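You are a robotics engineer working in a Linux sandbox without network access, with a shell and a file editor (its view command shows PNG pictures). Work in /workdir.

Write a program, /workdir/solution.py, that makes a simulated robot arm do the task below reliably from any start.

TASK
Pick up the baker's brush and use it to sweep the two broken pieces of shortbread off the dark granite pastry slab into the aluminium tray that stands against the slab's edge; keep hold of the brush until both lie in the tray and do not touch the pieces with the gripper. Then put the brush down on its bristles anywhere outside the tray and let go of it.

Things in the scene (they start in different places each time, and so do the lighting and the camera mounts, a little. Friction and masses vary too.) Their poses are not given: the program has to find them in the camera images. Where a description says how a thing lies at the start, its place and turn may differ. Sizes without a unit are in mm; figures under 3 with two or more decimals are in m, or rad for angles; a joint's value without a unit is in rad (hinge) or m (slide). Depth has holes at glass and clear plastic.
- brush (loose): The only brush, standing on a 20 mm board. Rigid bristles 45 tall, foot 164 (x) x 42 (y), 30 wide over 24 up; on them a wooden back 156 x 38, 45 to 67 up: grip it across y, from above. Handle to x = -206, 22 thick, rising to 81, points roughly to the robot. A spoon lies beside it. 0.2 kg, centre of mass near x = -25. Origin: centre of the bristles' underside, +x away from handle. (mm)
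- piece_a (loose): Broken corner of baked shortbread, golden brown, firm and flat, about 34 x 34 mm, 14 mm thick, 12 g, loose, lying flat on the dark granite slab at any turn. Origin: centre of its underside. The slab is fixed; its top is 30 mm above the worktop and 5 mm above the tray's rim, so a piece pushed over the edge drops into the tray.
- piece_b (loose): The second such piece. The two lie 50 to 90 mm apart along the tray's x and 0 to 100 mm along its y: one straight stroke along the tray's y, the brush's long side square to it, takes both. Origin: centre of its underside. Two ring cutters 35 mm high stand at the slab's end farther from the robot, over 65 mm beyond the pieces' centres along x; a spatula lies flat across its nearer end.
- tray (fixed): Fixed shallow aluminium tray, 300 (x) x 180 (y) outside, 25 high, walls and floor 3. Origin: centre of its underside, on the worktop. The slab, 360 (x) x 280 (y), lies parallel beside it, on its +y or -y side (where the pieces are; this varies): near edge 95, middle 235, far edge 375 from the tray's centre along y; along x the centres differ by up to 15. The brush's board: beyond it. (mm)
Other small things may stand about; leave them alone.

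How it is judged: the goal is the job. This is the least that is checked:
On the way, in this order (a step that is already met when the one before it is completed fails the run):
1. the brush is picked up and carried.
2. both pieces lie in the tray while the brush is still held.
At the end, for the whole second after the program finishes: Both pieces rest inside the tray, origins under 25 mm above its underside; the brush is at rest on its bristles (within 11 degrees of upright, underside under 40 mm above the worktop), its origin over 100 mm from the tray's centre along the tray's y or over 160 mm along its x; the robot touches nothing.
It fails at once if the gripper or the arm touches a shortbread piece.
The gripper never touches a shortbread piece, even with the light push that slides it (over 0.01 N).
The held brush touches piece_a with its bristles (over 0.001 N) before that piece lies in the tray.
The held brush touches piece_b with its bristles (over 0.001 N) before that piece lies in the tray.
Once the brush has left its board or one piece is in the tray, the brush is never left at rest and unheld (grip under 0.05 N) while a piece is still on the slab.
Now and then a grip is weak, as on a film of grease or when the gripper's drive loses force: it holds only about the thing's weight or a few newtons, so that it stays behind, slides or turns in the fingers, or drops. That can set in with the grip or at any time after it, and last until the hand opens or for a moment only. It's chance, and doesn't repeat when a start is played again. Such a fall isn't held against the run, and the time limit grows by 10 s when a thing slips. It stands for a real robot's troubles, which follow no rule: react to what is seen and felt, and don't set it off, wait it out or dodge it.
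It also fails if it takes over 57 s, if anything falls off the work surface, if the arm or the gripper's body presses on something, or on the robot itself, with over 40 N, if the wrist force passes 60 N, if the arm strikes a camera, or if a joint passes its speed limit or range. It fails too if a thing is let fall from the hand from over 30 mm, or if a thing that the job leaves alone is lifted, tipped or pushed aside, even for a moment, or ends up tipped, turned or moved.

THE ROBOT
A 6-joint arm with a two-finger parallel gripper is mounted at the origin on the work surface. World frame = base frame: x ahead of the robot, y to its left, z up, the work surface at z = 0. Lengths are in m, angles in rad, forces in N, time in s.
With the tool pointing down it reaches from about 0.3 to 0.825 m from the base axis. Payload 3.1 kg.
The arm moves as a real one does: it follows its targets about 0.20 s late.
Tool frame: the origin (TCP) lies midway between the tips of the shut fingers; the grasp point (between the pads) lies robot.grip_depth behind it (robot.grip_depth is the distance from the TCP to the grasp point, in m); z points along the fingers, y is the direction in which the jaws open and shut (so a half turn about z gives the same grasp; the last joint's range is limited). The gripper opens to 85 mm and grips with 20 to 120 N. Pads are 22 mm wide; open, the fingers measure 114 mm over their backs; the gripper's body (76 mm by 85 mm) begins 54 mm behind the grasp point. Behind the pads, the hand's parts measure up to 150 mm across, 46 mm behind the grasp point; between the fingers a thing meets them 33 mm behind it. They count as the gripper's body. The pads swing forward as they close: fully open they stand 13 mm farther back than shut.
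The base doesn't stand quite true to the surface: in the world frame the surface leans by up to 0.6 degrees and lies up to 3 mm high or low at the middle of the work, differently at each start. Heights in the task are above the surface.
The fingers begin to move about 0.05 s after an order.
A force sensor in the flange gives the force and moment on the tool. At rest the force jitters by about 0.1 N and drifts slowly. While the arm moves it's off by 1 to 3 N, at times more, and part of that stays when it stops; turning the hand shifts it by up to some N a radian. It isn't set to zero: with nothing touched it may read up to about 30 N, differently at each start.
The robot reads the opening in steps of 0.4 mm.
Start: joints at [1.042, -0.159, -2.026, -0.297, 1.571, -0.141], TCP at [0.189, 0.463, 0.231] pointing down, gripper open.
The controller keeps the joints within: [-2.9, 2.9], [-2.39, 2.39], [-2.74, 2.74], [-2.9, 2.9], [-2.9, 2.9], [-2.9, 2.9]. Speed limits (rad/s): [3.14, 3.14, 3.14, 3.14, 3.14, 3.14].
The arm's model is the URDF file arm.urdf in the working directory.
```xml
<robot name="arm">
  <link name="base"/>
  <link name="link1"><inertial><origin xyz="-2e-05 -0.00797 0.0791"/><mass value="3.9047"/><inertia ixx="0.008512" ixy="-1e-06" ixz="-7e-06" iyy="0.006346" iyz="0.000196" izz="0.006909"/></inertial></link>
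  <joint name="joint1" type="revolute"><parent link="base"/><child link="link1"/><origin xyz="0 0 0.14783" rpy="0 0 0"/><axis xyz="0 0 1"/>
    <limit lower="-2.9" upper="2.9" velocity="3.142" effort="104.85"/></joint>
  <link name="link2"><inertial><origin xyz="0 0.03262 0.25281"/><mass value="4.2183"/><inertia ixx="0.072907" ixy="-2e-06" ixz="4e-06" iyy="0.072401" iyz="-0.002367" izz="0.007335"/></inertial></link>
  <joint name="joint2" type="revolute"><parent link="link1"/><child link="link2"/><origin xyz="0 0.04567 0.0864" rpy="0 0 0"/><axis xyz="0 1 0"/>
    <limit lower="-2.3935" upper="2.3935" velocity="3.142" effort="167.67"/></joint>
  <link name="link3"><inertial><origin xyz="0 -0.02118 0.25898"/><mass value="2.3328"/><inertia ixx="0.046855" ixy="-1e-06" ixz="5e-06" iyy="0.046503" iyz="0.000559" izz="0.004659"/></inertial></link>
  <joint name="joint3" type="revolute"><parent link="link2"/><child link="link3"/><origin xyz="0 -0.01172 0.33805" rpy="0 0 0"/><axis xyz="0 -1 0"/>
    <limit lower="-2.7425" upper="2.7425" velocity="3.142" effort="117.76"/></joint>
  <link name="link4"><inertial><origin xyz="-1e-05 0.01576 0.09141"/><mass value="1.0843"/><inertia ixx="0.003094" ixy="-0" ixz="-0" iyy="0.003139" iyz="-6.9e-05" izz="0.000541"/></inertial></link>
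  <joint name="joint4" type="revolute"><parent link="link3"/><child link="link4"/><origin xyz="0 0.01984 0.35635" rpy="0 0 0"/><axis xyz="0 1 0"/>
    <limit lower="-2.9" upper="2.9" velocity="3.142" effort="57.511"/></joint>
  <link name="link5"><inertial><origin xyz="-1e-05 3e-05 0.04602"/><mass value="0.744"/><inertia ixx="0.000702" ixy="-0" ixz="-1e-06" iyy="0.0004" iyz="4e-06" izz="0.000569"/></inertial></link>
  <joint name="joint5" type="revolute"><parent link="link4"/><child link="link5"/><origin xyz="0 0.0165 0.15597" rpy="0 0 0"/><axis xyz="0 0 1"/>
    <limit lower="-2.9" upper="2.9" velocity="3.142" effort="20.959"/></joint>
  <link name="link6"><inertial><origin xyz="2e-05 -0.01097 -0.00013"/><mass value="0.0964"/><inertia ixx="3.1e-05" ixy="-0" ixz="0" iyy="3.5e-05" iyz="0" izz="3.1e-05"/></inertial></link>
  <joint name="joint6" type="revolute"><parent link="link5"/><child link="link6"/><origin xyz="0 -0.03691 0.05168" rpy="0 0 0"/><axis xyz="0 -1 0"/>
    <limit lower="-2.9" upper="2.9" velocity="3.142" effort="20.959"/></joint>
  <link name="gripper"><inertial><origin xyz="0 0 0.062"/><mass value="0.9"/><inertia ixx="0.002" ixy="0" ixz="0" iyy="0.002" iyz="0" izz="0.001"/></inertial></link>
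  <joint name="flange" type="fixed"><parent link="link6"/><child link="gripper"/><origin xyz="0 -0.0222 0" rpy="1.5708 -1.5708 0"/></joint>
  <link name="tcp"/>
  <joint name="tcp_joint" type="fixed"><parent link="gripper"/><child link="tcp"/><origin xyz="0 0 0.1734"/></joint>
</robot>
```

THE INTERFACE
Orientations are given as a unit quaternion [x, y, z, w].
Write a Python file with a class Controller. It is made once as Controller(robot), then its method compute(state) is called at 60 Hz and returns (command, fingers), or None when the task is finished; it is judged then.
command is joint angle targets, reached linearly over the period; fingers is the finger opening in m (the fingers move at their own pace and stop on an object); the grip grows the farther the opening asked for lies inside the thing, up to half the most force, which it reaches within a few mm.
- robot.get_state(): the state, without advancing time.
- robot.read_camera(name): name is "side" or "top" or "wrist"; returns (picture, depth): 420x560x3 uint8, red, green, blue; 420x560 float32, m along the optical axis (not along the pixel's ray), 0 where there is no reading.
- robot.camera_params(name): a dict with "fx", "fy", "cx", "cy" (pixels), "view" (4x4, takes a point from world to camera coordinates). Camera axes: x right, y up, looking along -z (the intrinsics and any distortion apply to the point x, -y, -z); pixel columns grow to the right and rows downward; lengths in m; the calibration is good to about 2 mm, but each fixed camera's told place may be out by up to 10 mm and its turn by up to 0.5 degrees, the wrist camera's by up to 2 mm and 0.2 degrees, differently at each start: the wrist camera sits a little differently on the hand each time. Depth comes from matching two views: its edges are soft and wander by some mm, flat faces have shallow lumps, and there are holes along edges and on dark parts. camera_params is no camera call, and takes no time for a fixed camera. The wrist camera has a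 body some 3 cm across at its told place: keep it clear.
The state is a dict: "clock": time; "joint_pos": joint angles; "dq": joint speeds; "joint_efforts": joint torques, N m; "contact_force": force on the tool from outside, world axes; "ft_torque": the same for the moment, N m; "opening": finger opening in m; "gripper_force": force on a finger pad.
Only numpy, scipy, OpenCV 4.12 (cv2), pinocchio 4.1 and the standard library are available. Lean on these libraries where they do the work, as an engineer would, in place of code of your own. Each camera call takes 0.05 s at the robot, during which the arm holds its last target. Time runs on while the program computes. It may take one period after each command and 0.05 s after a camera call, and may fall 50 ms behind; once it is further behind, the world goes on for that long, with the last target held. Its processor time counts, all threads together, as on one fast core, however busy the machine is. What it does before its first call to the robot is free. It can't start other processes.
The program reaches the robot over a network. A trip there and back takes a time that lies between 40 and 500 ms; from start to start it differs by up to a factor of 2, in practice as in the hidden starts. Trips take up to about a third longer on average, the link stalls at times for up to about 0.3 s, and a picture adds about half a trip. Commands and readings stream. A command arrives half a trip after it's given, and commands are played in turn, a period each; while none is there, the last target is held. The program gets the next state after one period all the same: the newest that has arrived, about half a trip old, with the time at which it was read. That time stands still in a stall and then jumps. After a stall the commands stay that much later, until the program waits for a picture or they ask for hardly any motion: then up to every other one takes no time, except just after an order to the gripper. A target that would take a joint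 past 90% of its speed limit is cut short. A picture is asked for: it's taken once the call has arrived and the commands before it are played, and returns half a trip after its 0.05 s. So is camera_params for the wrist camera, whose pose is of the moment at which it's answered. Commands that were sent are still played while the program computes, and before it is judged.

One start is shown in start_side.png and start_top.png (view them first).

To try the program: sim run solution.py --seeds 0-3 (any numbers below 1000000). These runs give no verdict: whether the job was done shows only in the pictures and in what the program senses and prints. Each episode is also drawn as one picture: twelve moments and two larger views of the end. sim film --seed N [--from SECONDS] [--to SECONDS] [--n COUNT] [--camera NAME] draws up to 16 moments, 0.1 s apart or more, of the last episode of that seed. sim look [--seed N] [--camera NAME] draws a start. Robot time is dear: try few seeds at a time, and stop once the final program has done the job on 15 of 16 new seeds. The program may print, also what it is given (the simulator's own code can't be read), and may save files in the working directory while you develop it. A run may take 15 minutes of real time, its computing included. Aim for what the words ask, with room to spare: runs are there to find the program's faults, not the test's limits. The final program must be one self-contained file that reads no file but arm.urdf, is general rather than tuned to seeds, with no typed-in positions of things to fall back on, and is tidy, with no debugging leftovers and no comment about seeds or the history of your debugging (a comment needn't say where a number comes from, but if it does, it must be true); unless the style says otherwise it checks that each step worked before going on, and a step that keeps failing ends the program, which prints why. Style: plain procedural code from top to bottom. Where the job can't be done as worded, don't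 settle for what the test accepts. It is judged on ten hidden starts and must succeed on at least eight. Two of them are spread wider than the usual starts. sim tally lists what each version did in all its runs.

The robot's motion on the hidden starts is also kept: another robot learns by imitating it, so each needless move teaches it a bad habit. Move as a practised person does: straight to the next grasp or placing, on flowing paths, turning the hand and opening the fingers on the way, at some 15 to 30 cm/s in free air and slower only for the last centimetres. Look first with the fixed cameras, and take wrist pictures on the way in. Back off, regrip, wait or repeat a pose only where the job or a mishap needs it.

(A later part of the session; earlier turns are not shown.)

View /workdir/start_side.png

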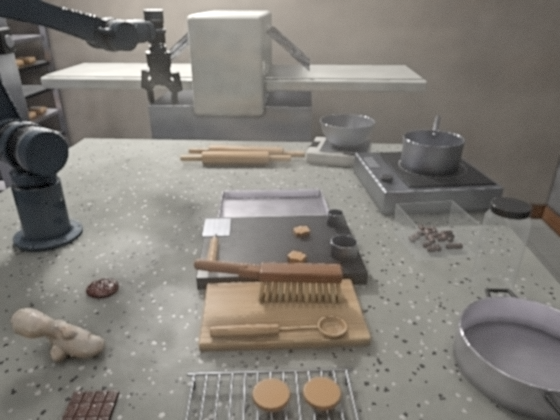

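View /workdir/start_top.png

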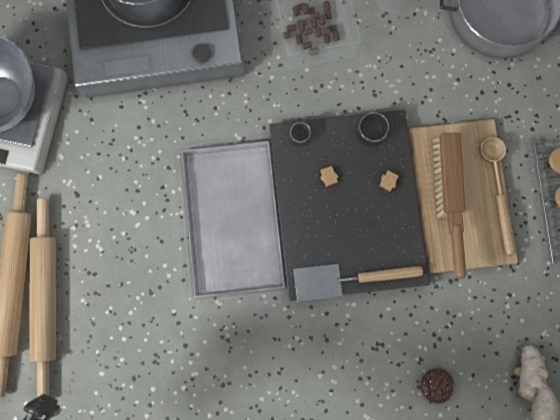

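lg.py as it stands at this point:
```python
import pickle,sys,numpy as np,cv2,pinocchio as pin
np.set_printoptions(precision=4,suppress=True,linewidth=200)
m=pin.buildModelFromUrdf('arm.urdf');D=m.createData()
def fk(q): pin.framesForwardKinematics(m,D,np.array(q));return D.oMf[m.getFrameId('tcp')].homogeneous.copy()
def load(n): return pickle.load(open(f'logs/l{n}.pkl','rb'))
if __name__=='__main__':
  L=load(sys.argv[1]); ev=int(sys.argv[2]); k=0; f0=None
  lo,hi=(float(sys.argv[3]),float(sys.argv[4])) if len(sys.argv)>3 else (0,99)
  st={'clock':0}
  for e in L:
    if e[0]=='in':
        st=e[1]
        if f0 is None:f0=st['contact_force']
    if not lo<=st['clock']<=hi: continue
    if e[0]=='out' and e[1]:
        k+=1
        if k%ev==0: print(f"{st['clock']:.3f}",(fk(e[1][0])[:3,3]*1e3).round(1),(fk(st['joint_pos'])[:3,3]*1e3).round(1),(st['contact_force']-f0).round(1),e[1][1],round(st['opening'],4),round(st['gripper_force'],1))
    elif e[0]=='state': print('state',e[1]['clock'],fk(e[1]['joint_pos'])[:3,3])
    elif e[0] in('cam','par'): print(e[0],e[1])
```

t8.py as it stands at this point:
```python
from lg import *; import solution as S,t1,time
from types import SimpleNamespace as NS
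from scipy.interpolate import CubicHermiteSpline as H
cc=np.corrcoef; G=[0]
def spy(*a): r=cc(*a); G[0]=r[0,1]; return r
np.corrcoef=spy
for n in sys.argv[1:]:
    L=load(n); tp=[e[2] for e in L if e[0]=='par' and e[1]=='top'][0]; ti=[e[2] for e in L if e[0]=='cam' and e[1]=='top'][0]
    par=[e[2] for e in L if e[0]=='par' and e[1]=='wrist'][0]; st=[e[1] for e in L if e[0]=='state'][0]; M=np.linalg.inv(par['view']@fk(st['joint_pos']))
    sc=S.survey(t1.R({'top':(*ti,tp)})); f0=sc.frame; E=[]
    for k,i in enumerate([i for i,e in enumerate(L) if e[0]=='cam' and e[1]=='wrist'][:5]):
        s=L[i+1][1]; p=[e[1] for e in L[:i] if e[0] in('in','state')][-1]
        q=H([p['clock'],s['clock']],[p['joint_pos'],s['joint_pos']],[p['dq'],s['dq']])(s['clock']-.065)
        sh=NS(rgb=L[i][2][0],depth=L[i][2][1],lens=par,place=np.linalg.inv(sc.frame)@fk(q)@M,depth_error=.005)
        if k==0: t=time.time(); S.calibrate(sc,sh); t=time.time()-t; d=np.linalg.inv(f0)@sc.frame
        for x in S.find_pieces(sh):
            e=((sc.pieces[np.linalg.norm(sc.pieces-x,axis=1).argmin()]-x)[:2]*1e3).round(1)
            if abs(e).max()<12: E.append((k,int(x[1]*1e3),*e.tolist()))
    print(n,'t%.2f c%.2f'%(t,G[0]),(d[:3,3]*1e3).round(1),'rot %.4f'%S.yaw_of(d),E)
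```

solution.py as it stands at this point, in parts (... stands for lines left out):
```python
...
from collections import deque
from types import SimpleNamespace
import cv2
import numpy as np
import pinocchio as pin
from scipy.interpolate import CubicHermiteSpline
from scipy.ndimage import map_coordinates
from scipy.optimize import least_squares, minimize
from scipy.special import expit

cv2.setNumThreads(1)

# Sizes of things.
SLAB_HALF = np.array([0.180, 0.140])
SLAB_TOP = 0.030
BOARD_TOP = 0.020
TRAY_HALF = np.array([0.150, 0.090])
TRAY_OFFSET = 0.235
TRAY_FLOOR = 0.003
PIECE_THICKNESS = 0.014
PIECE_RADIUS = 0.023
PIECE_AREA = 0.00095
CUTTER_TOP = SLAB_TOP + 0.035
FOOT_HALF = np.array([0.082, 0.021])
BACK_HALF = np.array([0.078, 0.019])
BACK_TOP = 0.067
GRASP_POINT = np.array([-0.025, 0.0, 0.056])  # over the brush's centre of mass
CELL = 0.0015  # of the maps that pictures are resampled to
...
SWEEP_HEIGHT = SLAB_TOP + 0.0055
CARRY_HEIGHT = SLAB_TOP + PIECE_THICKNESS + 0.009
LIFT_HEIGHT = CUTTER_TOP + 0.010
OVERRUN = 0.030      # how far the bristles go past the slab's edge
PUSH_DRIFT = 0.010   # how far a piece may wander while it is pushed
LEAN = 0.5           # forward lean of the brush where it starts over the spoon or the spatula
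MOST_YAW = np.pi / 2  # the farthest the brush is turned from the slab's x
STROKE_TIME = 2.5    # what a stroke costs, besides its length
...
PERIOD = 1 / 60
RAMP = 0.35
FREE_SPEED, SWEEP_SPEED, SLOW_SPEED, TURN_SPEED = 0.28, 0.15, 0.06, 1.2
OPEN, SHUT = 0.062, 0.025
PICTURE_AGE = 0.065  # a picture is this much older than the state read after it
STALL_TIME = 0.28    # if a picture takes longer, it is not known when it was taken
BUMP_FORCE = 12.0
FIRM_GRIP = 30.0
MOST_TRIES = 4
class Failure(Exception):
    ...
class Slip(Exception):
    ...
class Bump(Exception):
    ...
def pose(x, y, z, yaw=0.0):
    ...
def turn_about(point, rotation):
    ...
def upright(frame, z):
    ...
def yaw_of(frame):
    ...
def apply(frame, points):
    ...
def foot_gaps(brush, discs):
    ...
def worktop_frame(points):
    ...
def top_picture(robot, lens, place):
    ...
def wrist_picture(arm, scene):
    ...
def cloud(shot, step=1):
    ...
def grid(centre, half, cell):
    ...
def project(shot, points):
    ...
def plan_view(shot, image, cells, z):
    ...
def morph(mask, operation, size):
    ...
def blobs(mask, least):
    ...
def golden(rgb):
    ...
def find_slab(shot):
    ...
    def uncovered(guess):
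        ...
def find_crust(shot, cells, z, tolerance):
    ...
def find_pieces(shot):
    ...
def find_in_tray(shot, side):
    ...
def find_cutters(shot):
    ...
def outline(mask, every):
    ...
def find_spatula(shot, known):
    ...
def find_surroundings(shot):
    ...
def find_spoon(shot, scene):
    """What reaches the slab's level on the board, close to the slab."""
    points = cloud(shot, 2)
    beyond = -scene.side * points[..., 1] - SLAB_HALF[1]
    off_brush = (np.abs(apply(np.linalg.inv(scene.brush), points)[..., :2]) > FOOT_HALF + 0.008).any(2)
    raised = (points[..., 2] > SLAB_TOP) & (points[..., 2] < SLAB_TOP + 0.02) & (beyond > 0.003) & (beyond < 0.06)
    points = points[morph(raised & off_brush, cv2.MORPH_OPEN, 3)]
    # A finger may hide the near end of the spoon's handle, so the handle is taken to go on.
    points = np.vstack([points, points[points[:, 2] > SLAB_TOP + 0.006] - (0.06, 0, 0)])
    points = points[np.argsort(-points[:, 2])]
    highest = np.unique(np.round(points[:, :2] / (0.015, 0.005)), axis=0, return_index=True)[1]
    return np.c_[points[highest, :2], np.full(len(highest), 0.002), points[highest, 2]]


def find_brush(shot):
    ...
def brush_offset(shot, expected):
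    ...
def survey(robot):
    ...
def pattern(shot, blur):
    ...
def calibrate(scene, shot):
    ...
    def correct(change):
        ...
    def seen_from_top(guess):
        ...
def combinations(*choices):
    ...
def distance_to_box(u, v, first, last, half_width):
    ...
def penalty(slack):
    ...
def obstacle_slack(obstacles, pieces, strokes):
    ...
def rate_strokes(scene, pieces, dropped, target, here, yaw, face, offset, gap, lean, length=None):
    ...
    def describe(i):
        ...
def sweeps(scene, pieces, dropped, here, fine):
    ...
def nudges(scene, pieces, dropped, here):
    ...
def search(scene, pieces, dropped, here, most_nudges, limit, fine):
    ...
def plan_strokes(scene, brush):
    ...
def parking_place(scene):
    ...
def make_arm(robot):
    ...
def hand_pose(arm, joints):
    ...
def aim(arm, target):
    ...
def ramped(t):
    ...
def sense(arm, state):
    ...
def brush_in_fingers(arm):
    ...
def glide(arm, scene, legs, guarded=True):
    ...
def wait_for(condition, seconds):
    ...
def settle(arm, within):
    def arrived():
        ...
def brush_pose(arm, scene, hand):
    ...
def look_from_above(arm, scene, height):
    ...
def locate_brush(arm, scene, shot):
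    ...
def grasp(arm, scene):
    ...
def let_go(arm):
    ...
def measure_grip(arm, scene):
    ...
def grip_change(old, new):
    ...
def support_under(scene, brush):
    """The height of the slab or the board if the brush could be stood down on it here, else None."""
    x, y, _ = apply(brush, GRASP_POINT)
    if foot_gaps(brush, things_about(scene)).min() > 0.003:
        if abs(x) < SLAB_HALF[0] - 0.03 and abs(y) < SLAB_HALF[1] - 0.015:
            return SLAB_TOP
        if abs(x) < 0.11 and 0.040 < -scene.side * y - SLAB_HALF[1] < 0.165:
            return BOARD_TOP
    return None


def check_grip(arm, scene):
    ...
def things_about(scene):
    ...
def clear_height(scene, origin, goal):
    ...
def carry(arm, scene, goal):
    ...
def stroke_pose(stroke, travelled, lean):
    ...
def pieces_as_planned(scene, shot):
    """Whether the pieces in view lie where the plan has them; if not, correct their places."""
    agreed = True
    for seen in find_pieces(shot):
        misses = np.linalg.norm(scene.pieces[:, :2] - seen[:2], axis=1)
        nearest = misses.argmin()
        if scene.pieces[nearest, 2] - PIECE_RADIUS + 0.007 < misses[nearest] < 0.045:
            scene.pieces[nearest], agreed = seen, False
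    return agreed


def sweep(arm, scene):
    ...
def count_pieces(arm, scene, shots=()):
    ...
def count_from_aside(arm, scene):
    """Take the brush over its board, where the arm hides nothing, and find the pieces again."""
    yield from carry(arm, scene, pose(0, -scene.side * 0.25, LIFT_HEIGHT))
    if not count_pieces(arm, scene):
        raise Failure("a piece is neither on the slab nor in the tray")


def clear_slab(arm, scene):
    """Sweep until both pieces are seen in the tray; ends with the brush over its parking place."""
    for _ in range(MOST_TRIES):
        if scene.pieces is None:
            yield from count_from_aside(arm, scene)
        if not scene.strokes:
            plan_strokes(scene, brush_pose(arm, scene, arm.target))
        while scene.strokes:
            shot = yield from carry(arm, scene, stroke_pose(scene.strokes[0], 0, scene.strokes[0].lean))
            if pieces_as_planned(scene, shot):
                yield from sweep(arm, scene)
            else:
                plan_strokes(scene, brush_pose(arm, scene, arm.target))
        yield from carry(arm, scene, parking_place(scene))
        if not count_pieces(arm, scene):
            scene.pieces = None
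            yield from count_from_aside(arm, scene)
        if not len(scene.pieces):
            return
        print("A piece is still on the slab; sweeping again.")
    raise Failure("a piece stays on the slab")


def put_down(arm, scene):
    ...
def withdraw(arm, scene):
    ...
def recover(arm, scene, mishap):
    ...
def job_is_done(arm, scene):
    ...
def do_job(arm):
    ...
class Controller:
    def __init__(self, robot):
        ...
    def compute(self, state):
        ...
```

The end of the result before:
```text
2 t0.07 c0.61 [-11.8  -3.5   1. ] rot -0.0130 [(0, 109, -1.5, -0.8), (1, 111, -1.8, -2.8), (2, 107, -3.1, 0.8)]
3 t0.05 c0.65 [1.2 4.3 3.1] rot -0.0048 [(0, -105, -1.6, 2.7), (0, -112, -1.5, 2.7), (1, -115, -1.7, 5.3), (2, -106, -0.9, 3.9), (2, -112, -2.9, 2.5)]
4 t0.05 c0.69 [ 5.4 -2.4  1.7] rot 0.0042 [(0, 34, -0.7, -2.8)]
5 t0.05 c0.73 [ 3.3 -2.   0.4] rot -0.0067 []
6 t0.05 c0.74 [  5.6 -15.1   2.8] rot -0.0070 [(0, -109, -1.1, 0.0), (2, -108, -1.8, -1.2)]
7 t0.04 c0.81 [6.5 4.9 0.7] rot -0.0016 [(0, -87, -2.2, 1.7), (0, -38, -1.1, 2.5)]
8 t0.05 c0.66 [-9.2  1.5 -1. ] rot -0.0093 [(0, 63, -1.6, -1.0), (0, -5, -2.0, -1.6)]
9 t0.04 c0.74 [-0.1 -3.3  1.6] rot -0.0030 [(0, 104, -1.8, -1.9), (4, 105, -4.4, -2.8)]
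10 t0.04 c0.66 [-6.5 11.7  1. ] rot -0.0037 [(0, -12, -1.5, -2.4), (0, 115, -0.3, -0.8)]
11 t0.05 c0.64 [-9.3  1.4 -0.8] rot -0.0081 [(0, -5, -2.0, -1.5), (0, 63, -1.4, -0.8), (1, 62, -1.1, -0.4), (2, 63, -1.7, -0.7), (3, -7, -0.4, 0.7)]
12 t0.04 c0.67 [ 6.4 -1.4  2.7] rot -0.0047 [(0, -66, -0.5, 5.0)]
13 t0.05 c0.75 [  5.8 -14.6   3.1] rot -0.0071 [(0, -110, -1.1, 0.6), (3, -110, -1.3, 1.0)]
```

```bash
cd /workdir; python3 - <<'E'
t=open('t8.py').read()
t=t.replace("=='wrist'][:5]):","=='wrist'][::1]):")
a=t.index("        for x in S.find_pieces"); b=t.index("    print(n,")
t=t[:a]+"""        c=sh.place[:3,3]
        if k>0 and abs(c[1])<.15 and np.linalg.norm(s['dq'])<.25:
            s2=NS(**vars(sc))
            try: S.calibrate(s2,sh); dd=np.linalg.inv(sc.frame)@s2.frame; E.append((int(c[1]*1e3),round(float(G[0]),2),((S.apply(dd,c*[1,1,0])-c*[1,1,0])*1e3).round(1).tolist()))
            except Exception as e: pass
"""+t[b:]
open('t9.py','w').write(t)
E
OMP_NUM_THREADS=1 python3 t9.py 2 3 4 5 6 7 9 11 13
```

```text
2 t0.08 c0.29 [-11.8  -3.5   1. ] rot -0.0130 []
3 t0.07 c0.36 [1.2 4.3 3.1] rot -0.0048 [(-14, 0.36, [-0.0, -0.0, -1.3])]
4 t0.07 c0.34 [ 5.4 -2.4  1.7] rot 0.0042 [(-24, 0.48, [-0.7, 5.3, 1.1]), (-31, 0.33, [0.7, 2.0, 1.5]), (-31, 0.34, [0.7, 2.6, 2.0])]
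5 t0.08 c0.55 [ 3.3 -2.   0.4] rot -0.0067 [(-107, 0.38, [-3.1, -5.7, 2.1]), (-78, 0.55, [-1.5, -1.6, -0.8])]
6 t0.09 c0.05 [  5.6 -15.1   2.8] rot -0.0070 []
7 t0.05 c0.81 [6.5 4.9 0.7] rot -0.0016 []
9 t0.07 c0.34 [-0.1 -3.3  1.6] rot -0.0030 [(-67, 0.32, [3.0, -1.8, 1.0]), (51, 0.36, [1.0, 0.3, -0.3]), (49, 0.34, [1.4, 0.2, -0.5])]
11 t0.08 c0.43 [-9.3  1.4 -0.8] rot -0.0081 [(-32, 0.56, [1.4, 9.0, 0.5]), (-25, 0.43, [13.7, -1.7, 0.6])]
13 t0.08 c0.08 [  5.8 -14.6   3.1] rot -0.0071 [(-62, 0.55, [-7.2, 9.9, -1.6]), (-62, 0.59, [-3.6, -1.0, -0.7])]
```

```bash
cd /workdir; python3 - <<'E'
s=open('solution.py').read()
def rep(a,b):
    global s
    assert s.count(a)==1,a
    s=s.replace(a,b)
rep("if scene.pieces[nearest, 2] - PIECE_RADIUS + 0.007 < misses[nearest] < 0.045:","if (scene.pieces[nearest, 2] - PIECE_RADIUS) / 2 + 0.009 < misses[nearest] < 0.045:")
rep('''        while scene.strokes:
            shot = yield from carry(arm, scene, stroke_pose(scene.strokes[0], 0, scene.strokes[0].lean))
            if pieces_as_planned(scene, shot):
                yield from sweep(arm, scene)
            else:
                plan_strokes(scene, brush_pose(arm, scene, arm.target))
''','''        while scene.strokes:
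            shot = yield from carry(arm, scene, stroke_pose(scene.strokes[0], 0, scene.strokes[0].lean))
            if not pieces_as_planned(scene, shot):
                plan_strokes(scene, brush_pose(arm, scene, arm.target))
                yield from carry(arm, scene, stroke_pose(scene.strokes[0], 0, scene.strokes[0].lean))
            yield from sweep(arm, scene)
''')
open('solution.py','w').write(s)
E
cat solution.py footer.py > dev.py; sim run dev.py --seeds 151 | grep -v -e '^1 run' -e printed: -e drawn;  sim run dev.py --seeds 1000-1006 | grep -v -e printed: -e drawn; python3 clr.py $(seq 14 21)
```

View /workdir/m.png

```text
seed 151: ran (22.77 s, 0.42 s of it while the program computed)
  peaks (forces smoothed over 0.04 s; joint_speed as a share of its limit): {'wrist_N': 5.14, 'joint_speed': 0.35}
    plan [[36.0, -62.0], [117.0, 3.0]] side 1.0 ['c5.0 yaw0.00 lean0.0 run0.271 left1', 'c7.5 yaw-0.20 lean0 run0.130 left1', 'c5.2 yaw0.20 lean0 run0.190 left0']
    grip moved 6.2167 0.0025
    Both pieces lie in the tray and the brush is put down.
    /workdir/logs/l14.pkl
seed 1000: ran (12.82 s, 0.27 s of it while the program computed)
  peaks (forces smoothed over 0.04 s; joint_speed as a share of its limit): {'wrist_N': 3.92, 'joint_speed': 0.27}
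    plan [[29.0, -12.0], [-95.0, -48.0]] side -1.0 ['c9.6 yaw0.25 lean0 run0.193 left0']
    Both pieces lie in the tray and the brush is put down.
    /workdir/logs/l15.pkl
seed 1001: ran (12.36 s, 0.23 s of it while the program computed)
  peaks (forces smoothed over 0.04 s; joint_speed as a share of its limit): {'wrist_N': 4.73, 'joint_speed': 0.24}
    plan [[51.0, 24.0], [-14.0, -65.0]] side -1.0 ['c5.2 yaw0.00 lean0 run0.233 left0']
    grip moved 4.6833 0.0024
    Both pieces lie in the tray and the brush is put down.
    /workdir/logs/l17.pkl
seed 1002: ran (14.17 s, 0.23 s of it while the program computed)
  peaks (forces smoothed over 0.04 s; joint_speed as a share of its limit): {'wrist_N': 4.6, 'joint_speed': 0.24}
    plan [[-36.0, -98.0], [-89.0, -35.0]] side 1.0 ['c8.7 yaw-0.15 lean0.0 run0.301 left0']
    grip moved 6.2333 0.0023
    grip moved 7.325 0.0024
    Both pieces lie in the tray and the brush is put down.
    /workdir/logs/l18.pkl
seed 1003: ran (12.93 s, 0.28 s of it while the program computed)
  peaks (forces smoothed over 0.04 s; joint_speed as a share of its limit): {'wrist_N': 5.16, 'joint_speed': 0.33}
    plan [[46.0, 92.0], [-79.0, -27.0]] side -1.0 ['c9.9 yaw-0.05 lean0.5 run0.302 left0']
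    grip moved 5.1333 0.0018
    Both pieces lie in the tray and the brush is put down.
    /workdir/logs/l16.pkl
seed 1004: ran (13.71 s, 0.15 s of it while the program computed)
  peaks (forces smoothed over 0.04 s; joint_speed as a share of its limit): {'wrist_N': 4.76, 'joint_speed': 0.24}
    plan [[-87.0, -54.0], [36.0, 73.0]] side 1.0 ['c7.0 yaw-0.15 lean0.0 run0.281 left0']
    Both pieces lie in the tray and the brush is put down.
    /workdir/logs/l19.pkl
seed 1005: ran (13.5 s, 0.17 s of it while the program computed)
  peaks (forces smoothed over 0.04 s; joint_speed as a share of its limit): {'wrist_N': 4.37, 'joint_speed': 0.27}
    plan [[60.0, 16.0], [-53.0, -62.0]] side 1.0 ['c6.0 yaw-0.10 lean0.0 run0.282 left0']
    grip moved 6.0167 0.0017
    Both pieces lie in the tray and the brush is put down.
    /workdir/logs/l20.pkl
seed 1006: ran (13.72 s, 0.21 s of it while the program computed)
  peaks (forces smoothed over 0.04 s; joint_speed as a share of its limit): {'wrist_N': 4.61, 'joint_speed': 0.23}
    plan [[77.0, -8.0], [-38.0, -28.0]] side 1.0 ['c9.1 yaw0.00 lean0 run0.228 left0']
    Both pieces lie in the tray and the brush is put down.
    /workdir/logs/l21.pkl
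7 run
14 {'cut': np.float64(13.1), 'spat': np.float64(21.8), 'spoon': 1000.0} gap min/med -1.4 5.5 release z 1.6 F 4.1 min grip 63
15 {'cut': np.float64(15.8), 'spat': np.float64(13.6), 'spoon': np.float64(21.3)} gap min/med 2.0 5.5 release z 2.0 F 6.5 min grip 62
16 {'cut': np.float64(31.4), 'spat': np.float64(17.6), 'spoon': np.float64(10.7)} gap min/med 1.3 5.5 release z 2.1 F 4.4 min grip 63
17 {'cut': np.float64(18.7), 'spat': np.float64(40.2), 'spoon': np.float64(22.7)} gap min/med 1.2 5.5 release z 2.0 F 5.3 min grip 63
18 {'cut': np.float64(31.8), 'spat': np.float64(11.8), 'spoon': 1000.0} gap min/med 2.2 5.5 release z 2.1 F 5.5 min grip 28
19 {'cut': np.float64(33.4), 'spat': np.float64(11.8), 'spoon': 1000.0} gap min/med 2.1 5.3 release z 2.1 F 4.1 min grip 63
20 {'cut': np.float64(19.8), 'spat': np.float64(41.4), 'spoon': 1000.0} gap min/med 2.3 4.1 release z 2.1 F 3.8 min grip 63
21 {'cut': np.float64(8.8), 'spat': np.float64(39.2), 'spoon': 1000.0} gap min/med 1.1 5.3 release z 2.2 F 5.0 min grip 62
```

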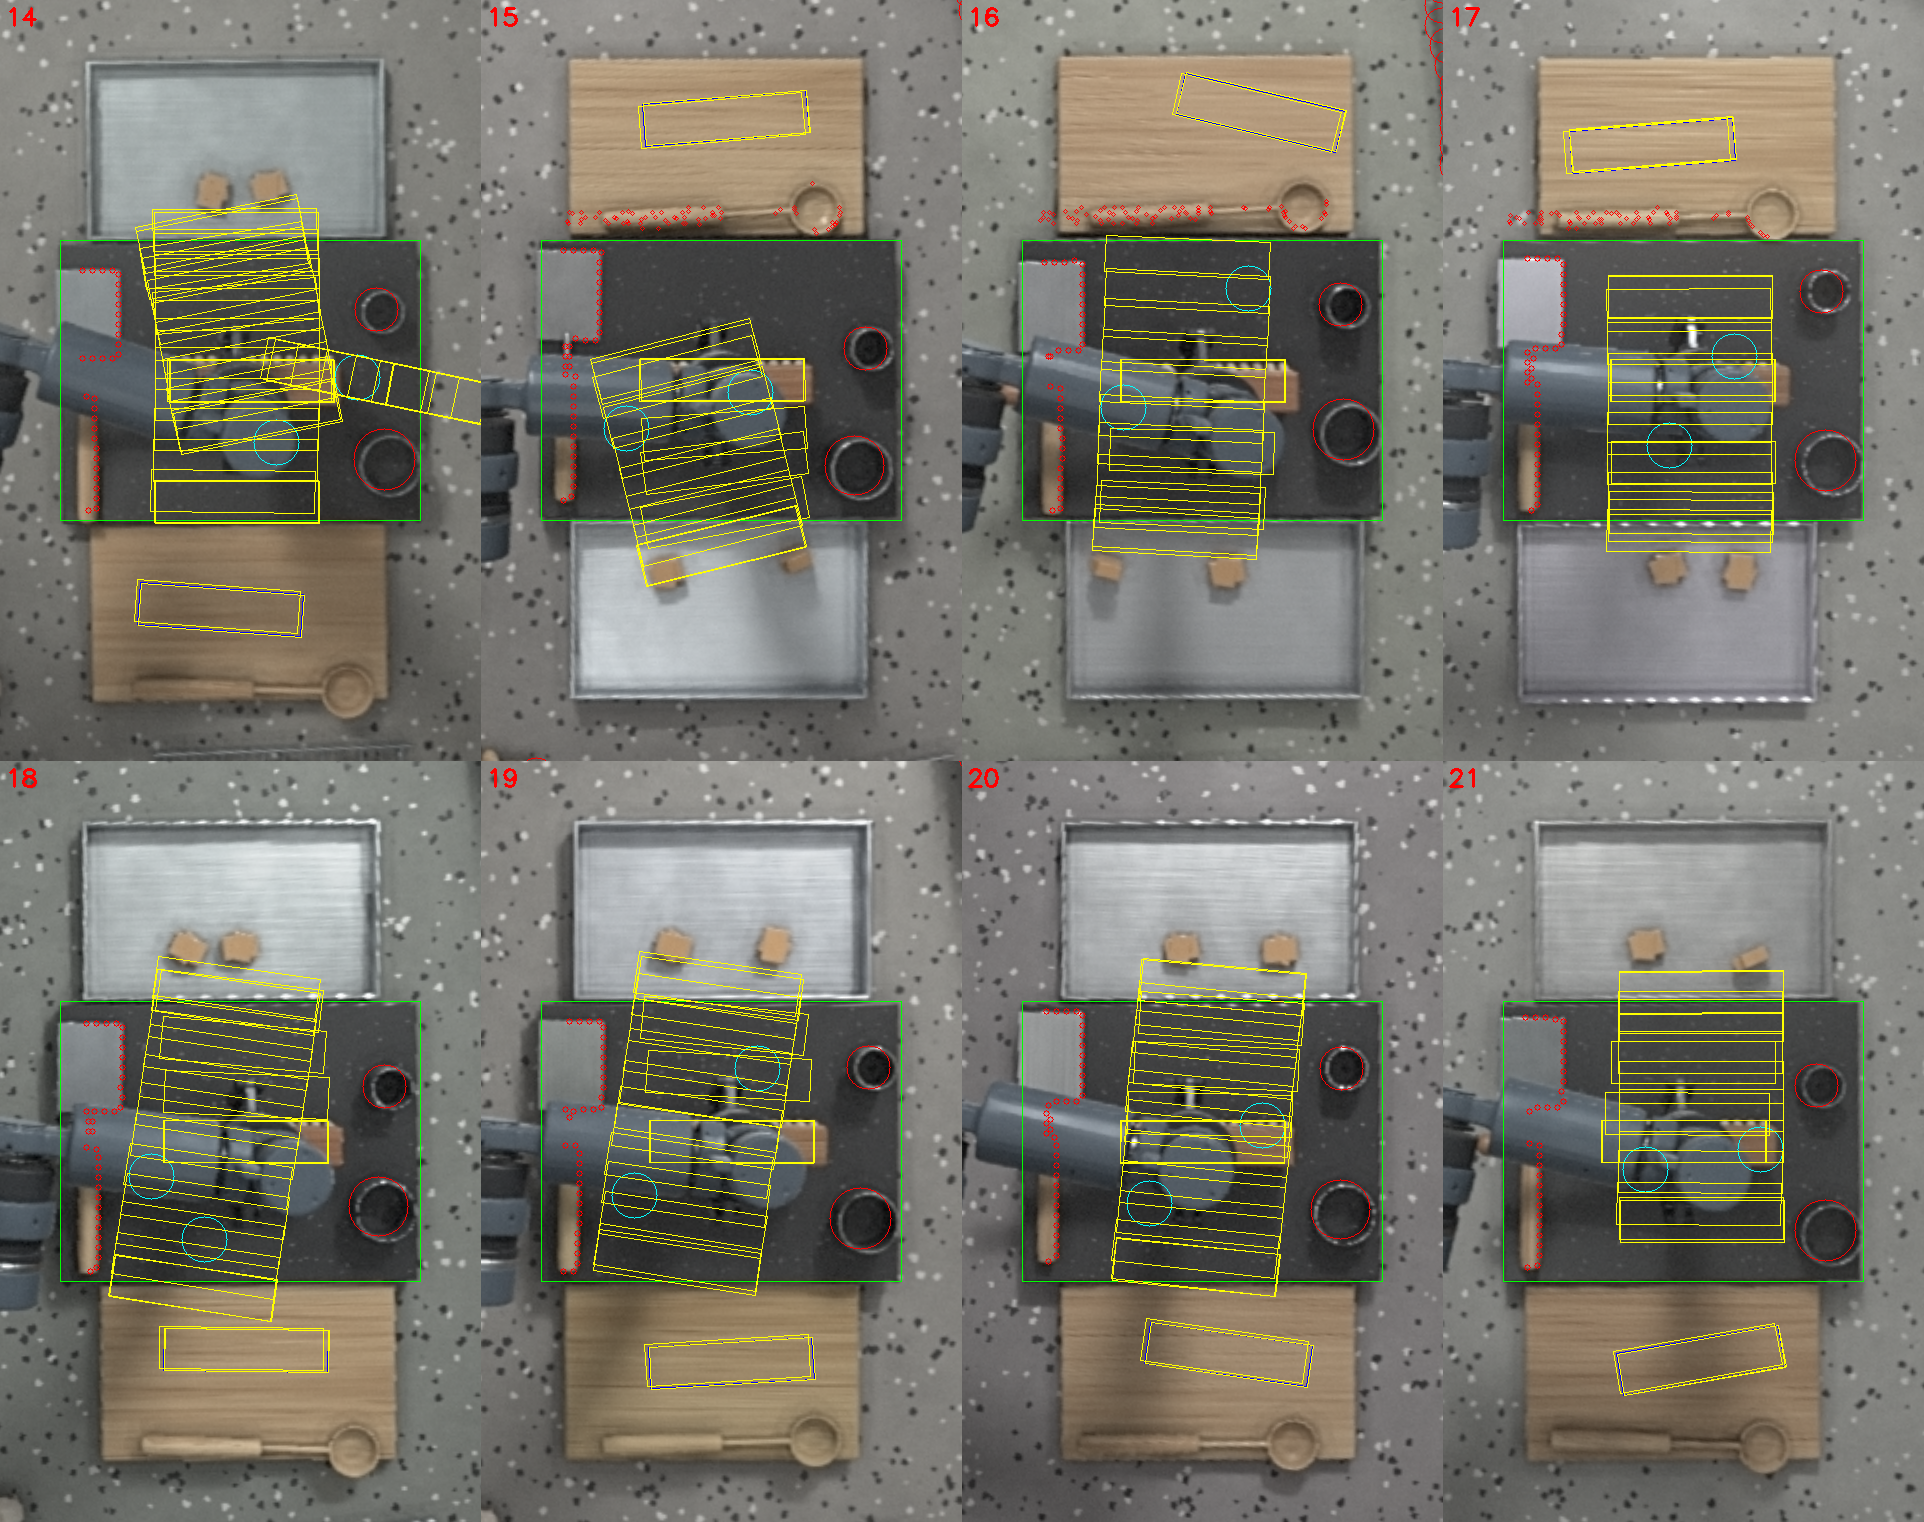

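```bash
cd /workdir; python3 - <<'E'
from lg import *
L=load(18); last=None;g=None
for e in L:
    if e[0]=='in':
        s=e[1]; k=(round(s['gripper_force']/3),round(s['opening'],4))
        if k!=last and s['clock']>4.5: print(s['clock'],round(s['gripper_force'],1),round(s['opening'],4))
        last=k
    if e[0]=='out' and (g is None or abs(g-e[3]).max()>0): g=e[3]; print('   grip',s['clock'],g[:3,3],g[0,2])
E
cat > inject.py <<'E'

# development only: a limp grip from DELAY s after closing, for SPAN s or until the hand opens
_C2=Controller
class Controller(_C2):
    t0=None; done=False
    def compute(s,state):
        o=_C2.compute(s,state)
        if o is None or s.done: return o
        if s.t0 is None and s.c.arm.holding: s.t0=state['clock']
        if s.t0 is not None and state['clock']>=s.t0+DELAY:
            if o[1]>.05 or state['clock']>s.t0+DELAY+SPAN: s.done=True; print('fault ends',state['clock']); return o
            return o[0],LIMP
        return o
E
run(){ (cat solution.py footer.py inject.py; echo "DELAY,SPAN,LIMP=$2,$3,$4") > inj$1.py; sim run inj$1.py --seeds $1 | grep -v -e '^1 run' -e printed:; }
run 1001 0 99 0.0385; run 1005 0.9 0.12 0.039; run 1006 3.0 99 0.0385
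```

```text
   grip 0.025 [-0.025   0.      0.0373] 0.0
5.3583 0.0 0.0613
5.3833 0.0 0.0583
5.3917 0.0 0.0571
5.4167 0.0 0.0537
5.425 0.0 0.0526
5.4417 0.0 0.0499
5.4583 0.0 0.0476
5.475 0.0 0.045
5.4917 0.0 0.0427
5.5083 0.0 0.04
5.525 14.8 0.0377
5.5417 63.1 0.037
5.575 64.5 0.037
5.6 63.3 0.037
5.7833 58.2 0.037
5.8083 38.2 0.0373
5.8333 32.6 0.0373
5.8417 31.4 0.0373
5.8583 30.7 0.0377
6.0333 28.4 0.0377
   grip 6.0917 [-0.0252  0.      0.039 ] -0.00977644682514867
   grip 6.9 [-0.0254  0.      0.0403] -0.026956050747842176
7.3417 29.3 0.0373
   grip 10.9917 [-0.0254  0.      0.0408] -0.024982336902408597
12.0667 5.0 0.0381
12.0833 0.0 0.04
12.1 0.0 0.0423
12.1167 0.0 0.0446
12.1333 0.0 0.0469
   grip 12.1333 [-0.025   0.      0.0373] 0.0
12.1583 0.0 0.0507
12.1667 0.0 0.0518
12.1833 0.0 0.0545
12.2 0.0 0.0568
12.2167 0.0 0.0594
12.225 0.0 0.0606
12.2583 0.0 0.0617
12.2667 0.0 0.0621
seed 1001: ran (16.52 s, 0.17 s of it while the program computed)
  peaks (forces smoothed over 0.04 s; joint_speed as a share of its limit): {'wrist_N': 6.25, 'joint_speed': 0.24}
    plan [[51.0, 24.0], [-14.0, -65.0]] side -1.0 ['c5.2 yaw0.00 lean0 run0.233 left0']
    grip moved 4.725 0.0371
    grip moved 4.85 0.0103
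    At 4.8 s the brush slides in the fingers.
    fault ends 5.5
    plan [[51.0, 24.0], [-14.0, -66.0]] side -1.0 ['c5.2 yaw0.00 lean0 run0.233 left0']
    grip moved 9.1083 0.0023
    Both pieces lie in the tray and the brush is put down.
    /workdir/logs/l22.pkl
seed 1001 drawn, picture: /workdir/pics/film_31_1001.png
seed 1005: ran (9.22 s, 0.15 s of it while the program computed)
  peaks (forces smoothed over 0.04 s; joint_speed as a share of its limit): {'wrist_N': 4.1, 'joint_speed': 0.27}
    plan [[60.0, 16.0], [-53.0, -62.0]] side 1.0 ['c6.0 yaw-0.10 lean0.0 run0.282 left0']
    grip moved 6.0 0.0018
    fault ends 6.3583
    At 6.5 s the brush left the fingers.
    Stopped: the brush was not found standing on its bristles.
    /workdir/logs/l23.pkl
seed 1005 drawn, picture: /workdir/pics/film_32_1005.png
seed 1006: ran (13.35 s, 0.16 s of it while the program computed)
  peaks (forces smoothed over 0.04 s; joint_speed as a share of its limit): {'wrist_N': 4.28, 'joint_speed': 0.23}
    plan [[77.0, -8.0], [-38.0, -28.0]] side 1.0 ['c9.1 yaw0.00 lean0 run0.228 left0']
    grip moved 10.6083 0.007
    fault ends 11.1333
    Both pieces lie in the tray and the brush is put down.
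    /workdir/logs/l24.pkl
seed 1006 drawn, picture: /workdir/pics/film_33_1006.png
```

```bash
cd /workdir; sim film --seed 1005 --from 6.1 --to 7.6 --n 16 --camera wrist; python3 lg.py 23 2 5.9 7
```

View /workdir/pics/film_32_1005.png

```text
picture: /workdir/pics/part_0_1005.png
6.025 [ 483.8 -212.5  111.1] [ 481.3 -209.9   99.2] [ 0.3  0.7 -1.9] 0.025 0.037 63.4
6.058 [ 483.5 -211.7  110.9] [ 481.6 -210.1  101.2] [ 0.6  1.1 -1.3] 0.025 0.037 63.4
6.100 [ 482.7 -210.   110.5] [ 482.  -210.4  103.5] [ 0.6  1.1 -1.4] 0.025 0.037 63.4
6.133 [ 481.5 -207.3  109.9] [ 482.3 -210.6  104.9] [ 1.1  1.1 -1.8] 0.025 0.037 63.4
6.167 [ 479.8 -203.4  109. ] [ 482.5 -210.8  106. ] [ 1.2  1.2 -2.1] 0.025 0.037 63.4
6.200 [ 477.6 -198.4  107.8] [ 482.6 -211.   106.9] [ 1.3  0.9 -1.8] 0.025 0.037 63.4
6.225 [ 474.9 -192.2  106.3] [ 482.5 -211.   107.4] [ 0.9  0.9 -2.1] 0.025 0.037 63.4
6.267 [ 471.7 -185.1  104.6] [ 482.7 -210.9  108.5] [ 1.3  1.1 -2.6] 0.025 0.037 63.4
6.300 [ 468.2 -177.2  102.7] [ 483.1 -210.8  110.1] [ 1.6  0.3 -1.4] 0.025 0.037 63.4
6.325 [ 464.6 -168.9  100.7] [ 482.9 -210.2  111.1] [ 2.6 -0.3  0.1] 0.025 0.037 63.4
6.358 [ 461.  -160.8   98.8] [ 481.5 -208.1  111. ] [ 1.1 -1.3 -0.8] 0.025 0.0377 32.3
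6.392 [ 457.7 -153.2   97. ] [ 479.7 -204.4  110. ] [ 1.5 -0.4 -0.2] 0.025 0.0389 0.0
6.433 [ 454.7 -146.5   95.4] [ 477.2 -198.5  108.6] [ 1.3 -0.1  0.1] 0.025 0.0389 0.0
6.467 [ 452.2 -140.8   94.1] [ 474.9 -193.   107.5] [2.3 0.6 0.1] 0.025 0.0389 0.0
6.492 [ 450.2 -136.3   93. ] [ 473.  -188.5  106.5] [ 1.6 -0.4  0.4] 0.025 0.0366 0.0
6.525 [ 448.7 -133.    92.2] [ 470.3 -181.9  105.1] [1.6 0.2 0.6] 0.025 0.032 0.0
6.567 [ 448.7 -133.    92.2] [ 466.7 -173.5  103.1] [0.8 1.4 0.1] 0.062 0.0259 0.0
6.600 [ 448.7 -133.    92.2] [ 463.8 -166.7  101.5] [-0.3  1.3 -0.4] 0.062 0.0251 0.0
6.617 [ 448.7 -133.    92.2] [ 462.4 -163.4  100.8] [0.5 0.9 0.4] 0.062 0.0251 0.0
6.658 [ 448.7 -133.    92.2] [ 459.3 -155.3   99. ] [0.6 1.1 0.6] 0.062 0.0255 0.0
6.700 [ 448.7 -133.    92.2] [ 457.1 -147.6   97.5] [ 0.1  0.3 -0. ] 0.062 0.0309 0.0
6.733 [ 448.7 -133.    92.2] [ 456.  -141.6   96.6] [-0.3  1.   0.5] 0.062 0.0358 0.0
6.767 [ 448.7 -133.    92.2] [ 455.3 -137.2   95.9] [-0.2  1.5  0. ] 0.062 0.0408 0.0
6.800 [ 448.7 -133.    92.2] [ 453.9 -136.2   95.3] [1.3 0.6 0.4] 0.062 0.0457 0.0
6.825 [ 448.7 -133.    92.3] [ 453.1 -135.5   94.9] [0.6 0.6 0.7] 0.062 0.0495 0.0
6.858 [ 448.9 -133.2   92.7] [ 452.3 -134.3   94.4] [0.7 0.8 0.5] 0.062 0.0545 0.0
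6.900 [ 449.2 -133.9   93.8] [ 451.5 -133.1   93.9] [ 1.1  1.9 -0. ] 0.062 0.0606 0.0
6.933 [ 449.8 -135.    95.9] [ 451.1 -132.5   93.6] [1.2 1.8 0.4] 0.062 0.0617 0.0
6.958 [ 450.7 -136.8   99. ] [ 450.7 -132.5   93.4] [0.9 0.6 0.1] 0.062 0.0621 0.0
7.000 [ 452.  -139.1  103.2] [ 450.3 -132.2   93.1] [0.9 0.9 0.3] 0.062 0.0621 0.0
```

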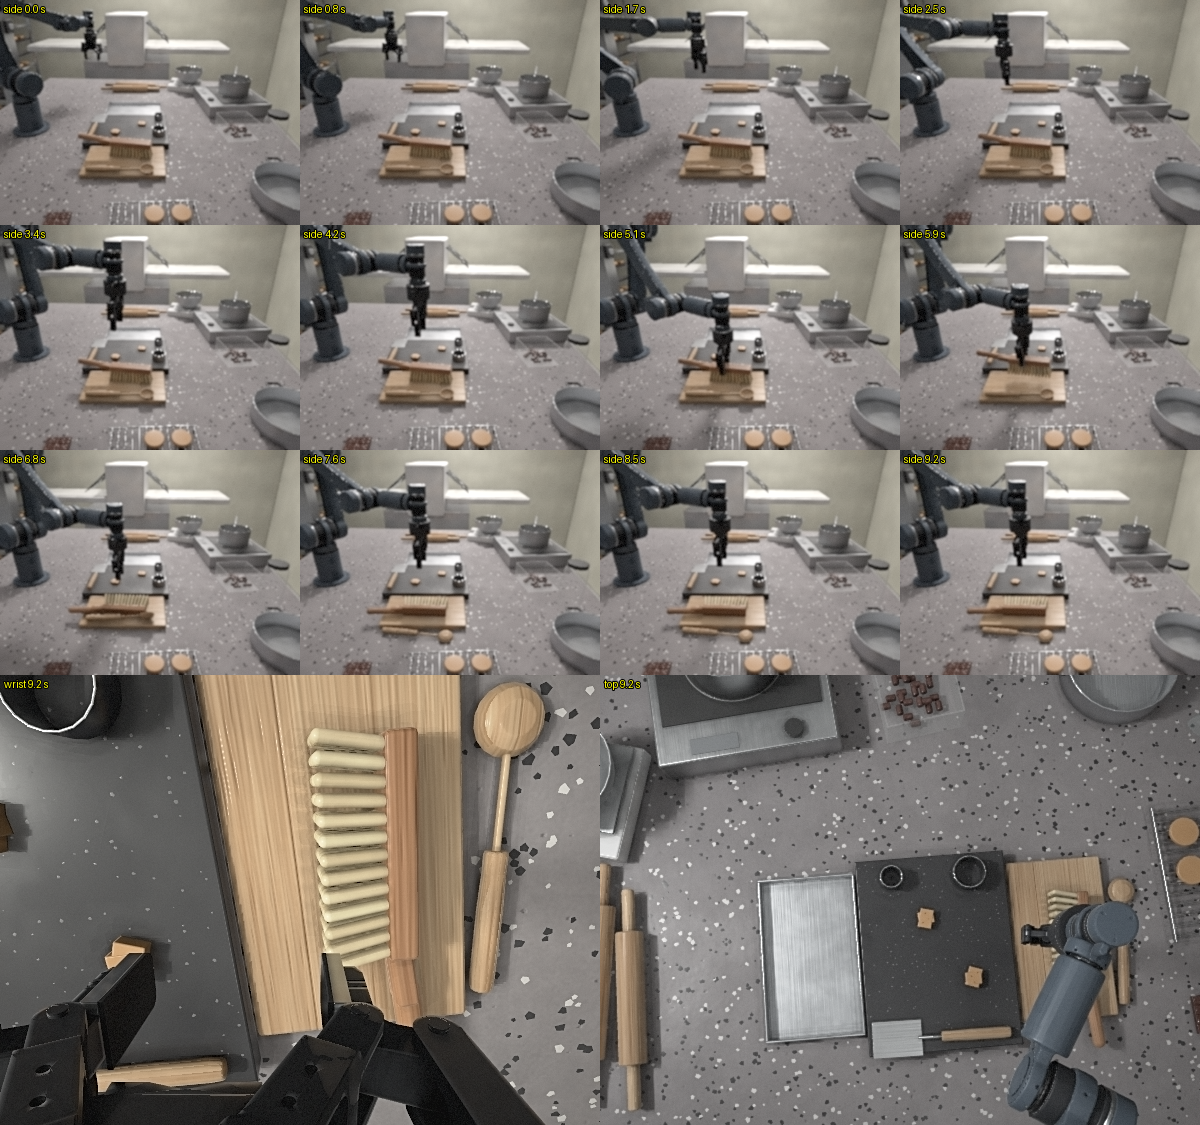

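```bash
cd /workdir; python3 - <<'E'
s=open('solution.py').read()
def rep(a,b):
    global s
    assert s.count(a)==1,a
    s=s.replace(a,b)
rep("-scene.side * 0.25, LIFT","-scene.side * BOARD_OFFSET, LIFT")
rep("BOARD_TOP = 0.020\n","BOARD_TOP = 0.020\nBOARD_OFFSET = 0.235\n")
rep("(beyond < 0.06)","(beyond < 0.2)")
rep("on the board, close to the slab.","on the board.")
rep("0.040 < -scene.side * y - SLAB_HALF[1] < 0.165","abs(-scene.side * y - BOARD_OFFSET) < 0.07")
open('solution.py','w').write(s)
E
run(){ (cat solution.py footer.py inject.py; echo "DELAY,SPAN,LIMP=$2,$3,$4"; echo "$5") > inj$1.py; sim run inj$1.py --seeds $1 | grep -v -e '^1 run' -e printed: -e drawn; }
run 1004 0 0.62 0.040; run 15 3.0 99 0.0385
run 1000 99 99 0 "
_s=sense
def sense(arm,state):
    if 7.1<state['clock']<7.3: state=dict(state,contact_force=state['contact_force']+np.array([0,18.,0]))
    _s(arm,state)"
run 1005 99 99 0 "
_p2=plan_strokes; _n=[0]
def plan_strokes(scene,brush):
    _p2(scene,brush); _n[0]+=1
    if _n[0]==1: scene.strokes[0].run-=.075"
python3 clr.py 25 26 27 28
```

View /workdir/m.png

```text
seed 1004: ran (17.41 s, 0.12 s of it while the program computed)
  peaks (forces smoothed over 0.04 s; joint_speed as a share of its limit): {'wrist_N': 4.23, 'joint_speed': 0.24}
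    plan [[-87.0, -54.0], [36.0, 73.0]] side 1.0 ['c7.0 yaw-0.15 lean0.0 run0.281 left0']
    grip moved 5.9917 0.0361
    grip moved 6.1167 0.0102
    At 6.1 s the brush slides in the fingers.
    fault ends 6.1417
    At 6.3 s the brush left the fingers.
    plan [[-87.0, -54.0], [36.0, 73.0]] side 1.0 ['c7.0 yaw-0.15 lean0.0 run0.281 left0']
    Both pieces lie in the tray and the brush is put down.
    /workdir/logs/l25.pkl
seed 15: ran (21.13 s, 0.12 s of it while the program computed)
  peaks (forces smoothed over 0.04 s; joint_speed as a share of its limit): {'wrist_N': 4.98, 'joint_speed': 0.49}
    plan [[-20.0, -21.0], [-12.0, 78.0]] side 1.0 ['c5.9 yaw-1.05 lean0.0 run0.082 left2', 'c6.4 yaw-0.30 lean0 run0.209 left0']
    grip moved 9.6917 0.0239
    At 9.8 s the brush slides in the fingers.
    fault ends 10.2
    plan [[-12.0, 78.0], [40.0, 10.0]] side 1.0 ['c4.7 yaw-0.20 lean0 run0.202 left0']
    Both pieces lie in the tray and the brush is put down.
    /workdir/logs/l26.pkl
seed 1000: ran (18.59 s, 0.22 s of it while the program computed)
  peaks (forces smoothed over 0.04 s; joint_speed as a share of its limit): {'wrist_N': 6.92, 'joint_speed': 0.26}
    plan [[29.0, -12.0], [-95.0, -48.0]] side -1.0 ['c9.6 yaw0.25 lean0 run0.193 left0']
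    At 7.2 s the hand met something.
    plan [[-80.0, -97.0], [46.0, -68.0]] side -1.0 ['c7.0 yaw-0.15 lean0 run0.151 left0']
    Both pieces lie in the tray and the brush is put down.
    /workdir/logs/l27.pkl
seed 1005: ran (16.42 s, 0.07 s of it while the program computed)
  peaks (forces smoothed over 0.04 s; joint_speed as a share of its limit): {'wrist_N': 4.43, 'joint_speed': 0.27}
    plan [[60.0, 16.0], [-53.0, -62.0]] side 1.0 ['c6.0 yaw-0.10 lean0.0 run0.282 left0']
    grip moved 5.9083 0.0017
    A piece is still on the slab; sweeping again.
    plan [[70.0, 114.0], [-35.0, 123.0]] side 1.0 ['c4.4 yaw-0.05 lean0 run0.091 left0']
    Both pieces lie in the tray and the brush is put down.
    /workdir/logs/l28.pkl
25 {'cut': np.float64(33.4), 'spat': np.float64(13.0), 'spoon': np.float64(47.9)} gap min/med 2.2 5.4 release z 2.2 F 4.7 min grip 0
26 {'cut': np.float64(22.5), 'spat': np.float64(33.3), 'spoon': np.float64(37.1)} gap min/med -16.1 5.0 release z 2.2 F 6.0 min grip 0
27 {'cut': np.float64(30.9), 'spat': np.float64(13.5), 'spoon': np.float64(19.5)} gap min/med 1.8 5.0 release z 1.8 F 6.9 min grip 62
28 {'cut': np.float64(17.3), 'spat': np.float64(41.0), 'spoon': np.float64(37.1)} gap min/med 1.8 5.2 release z 2.1 F 3.5 min grip 63
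```

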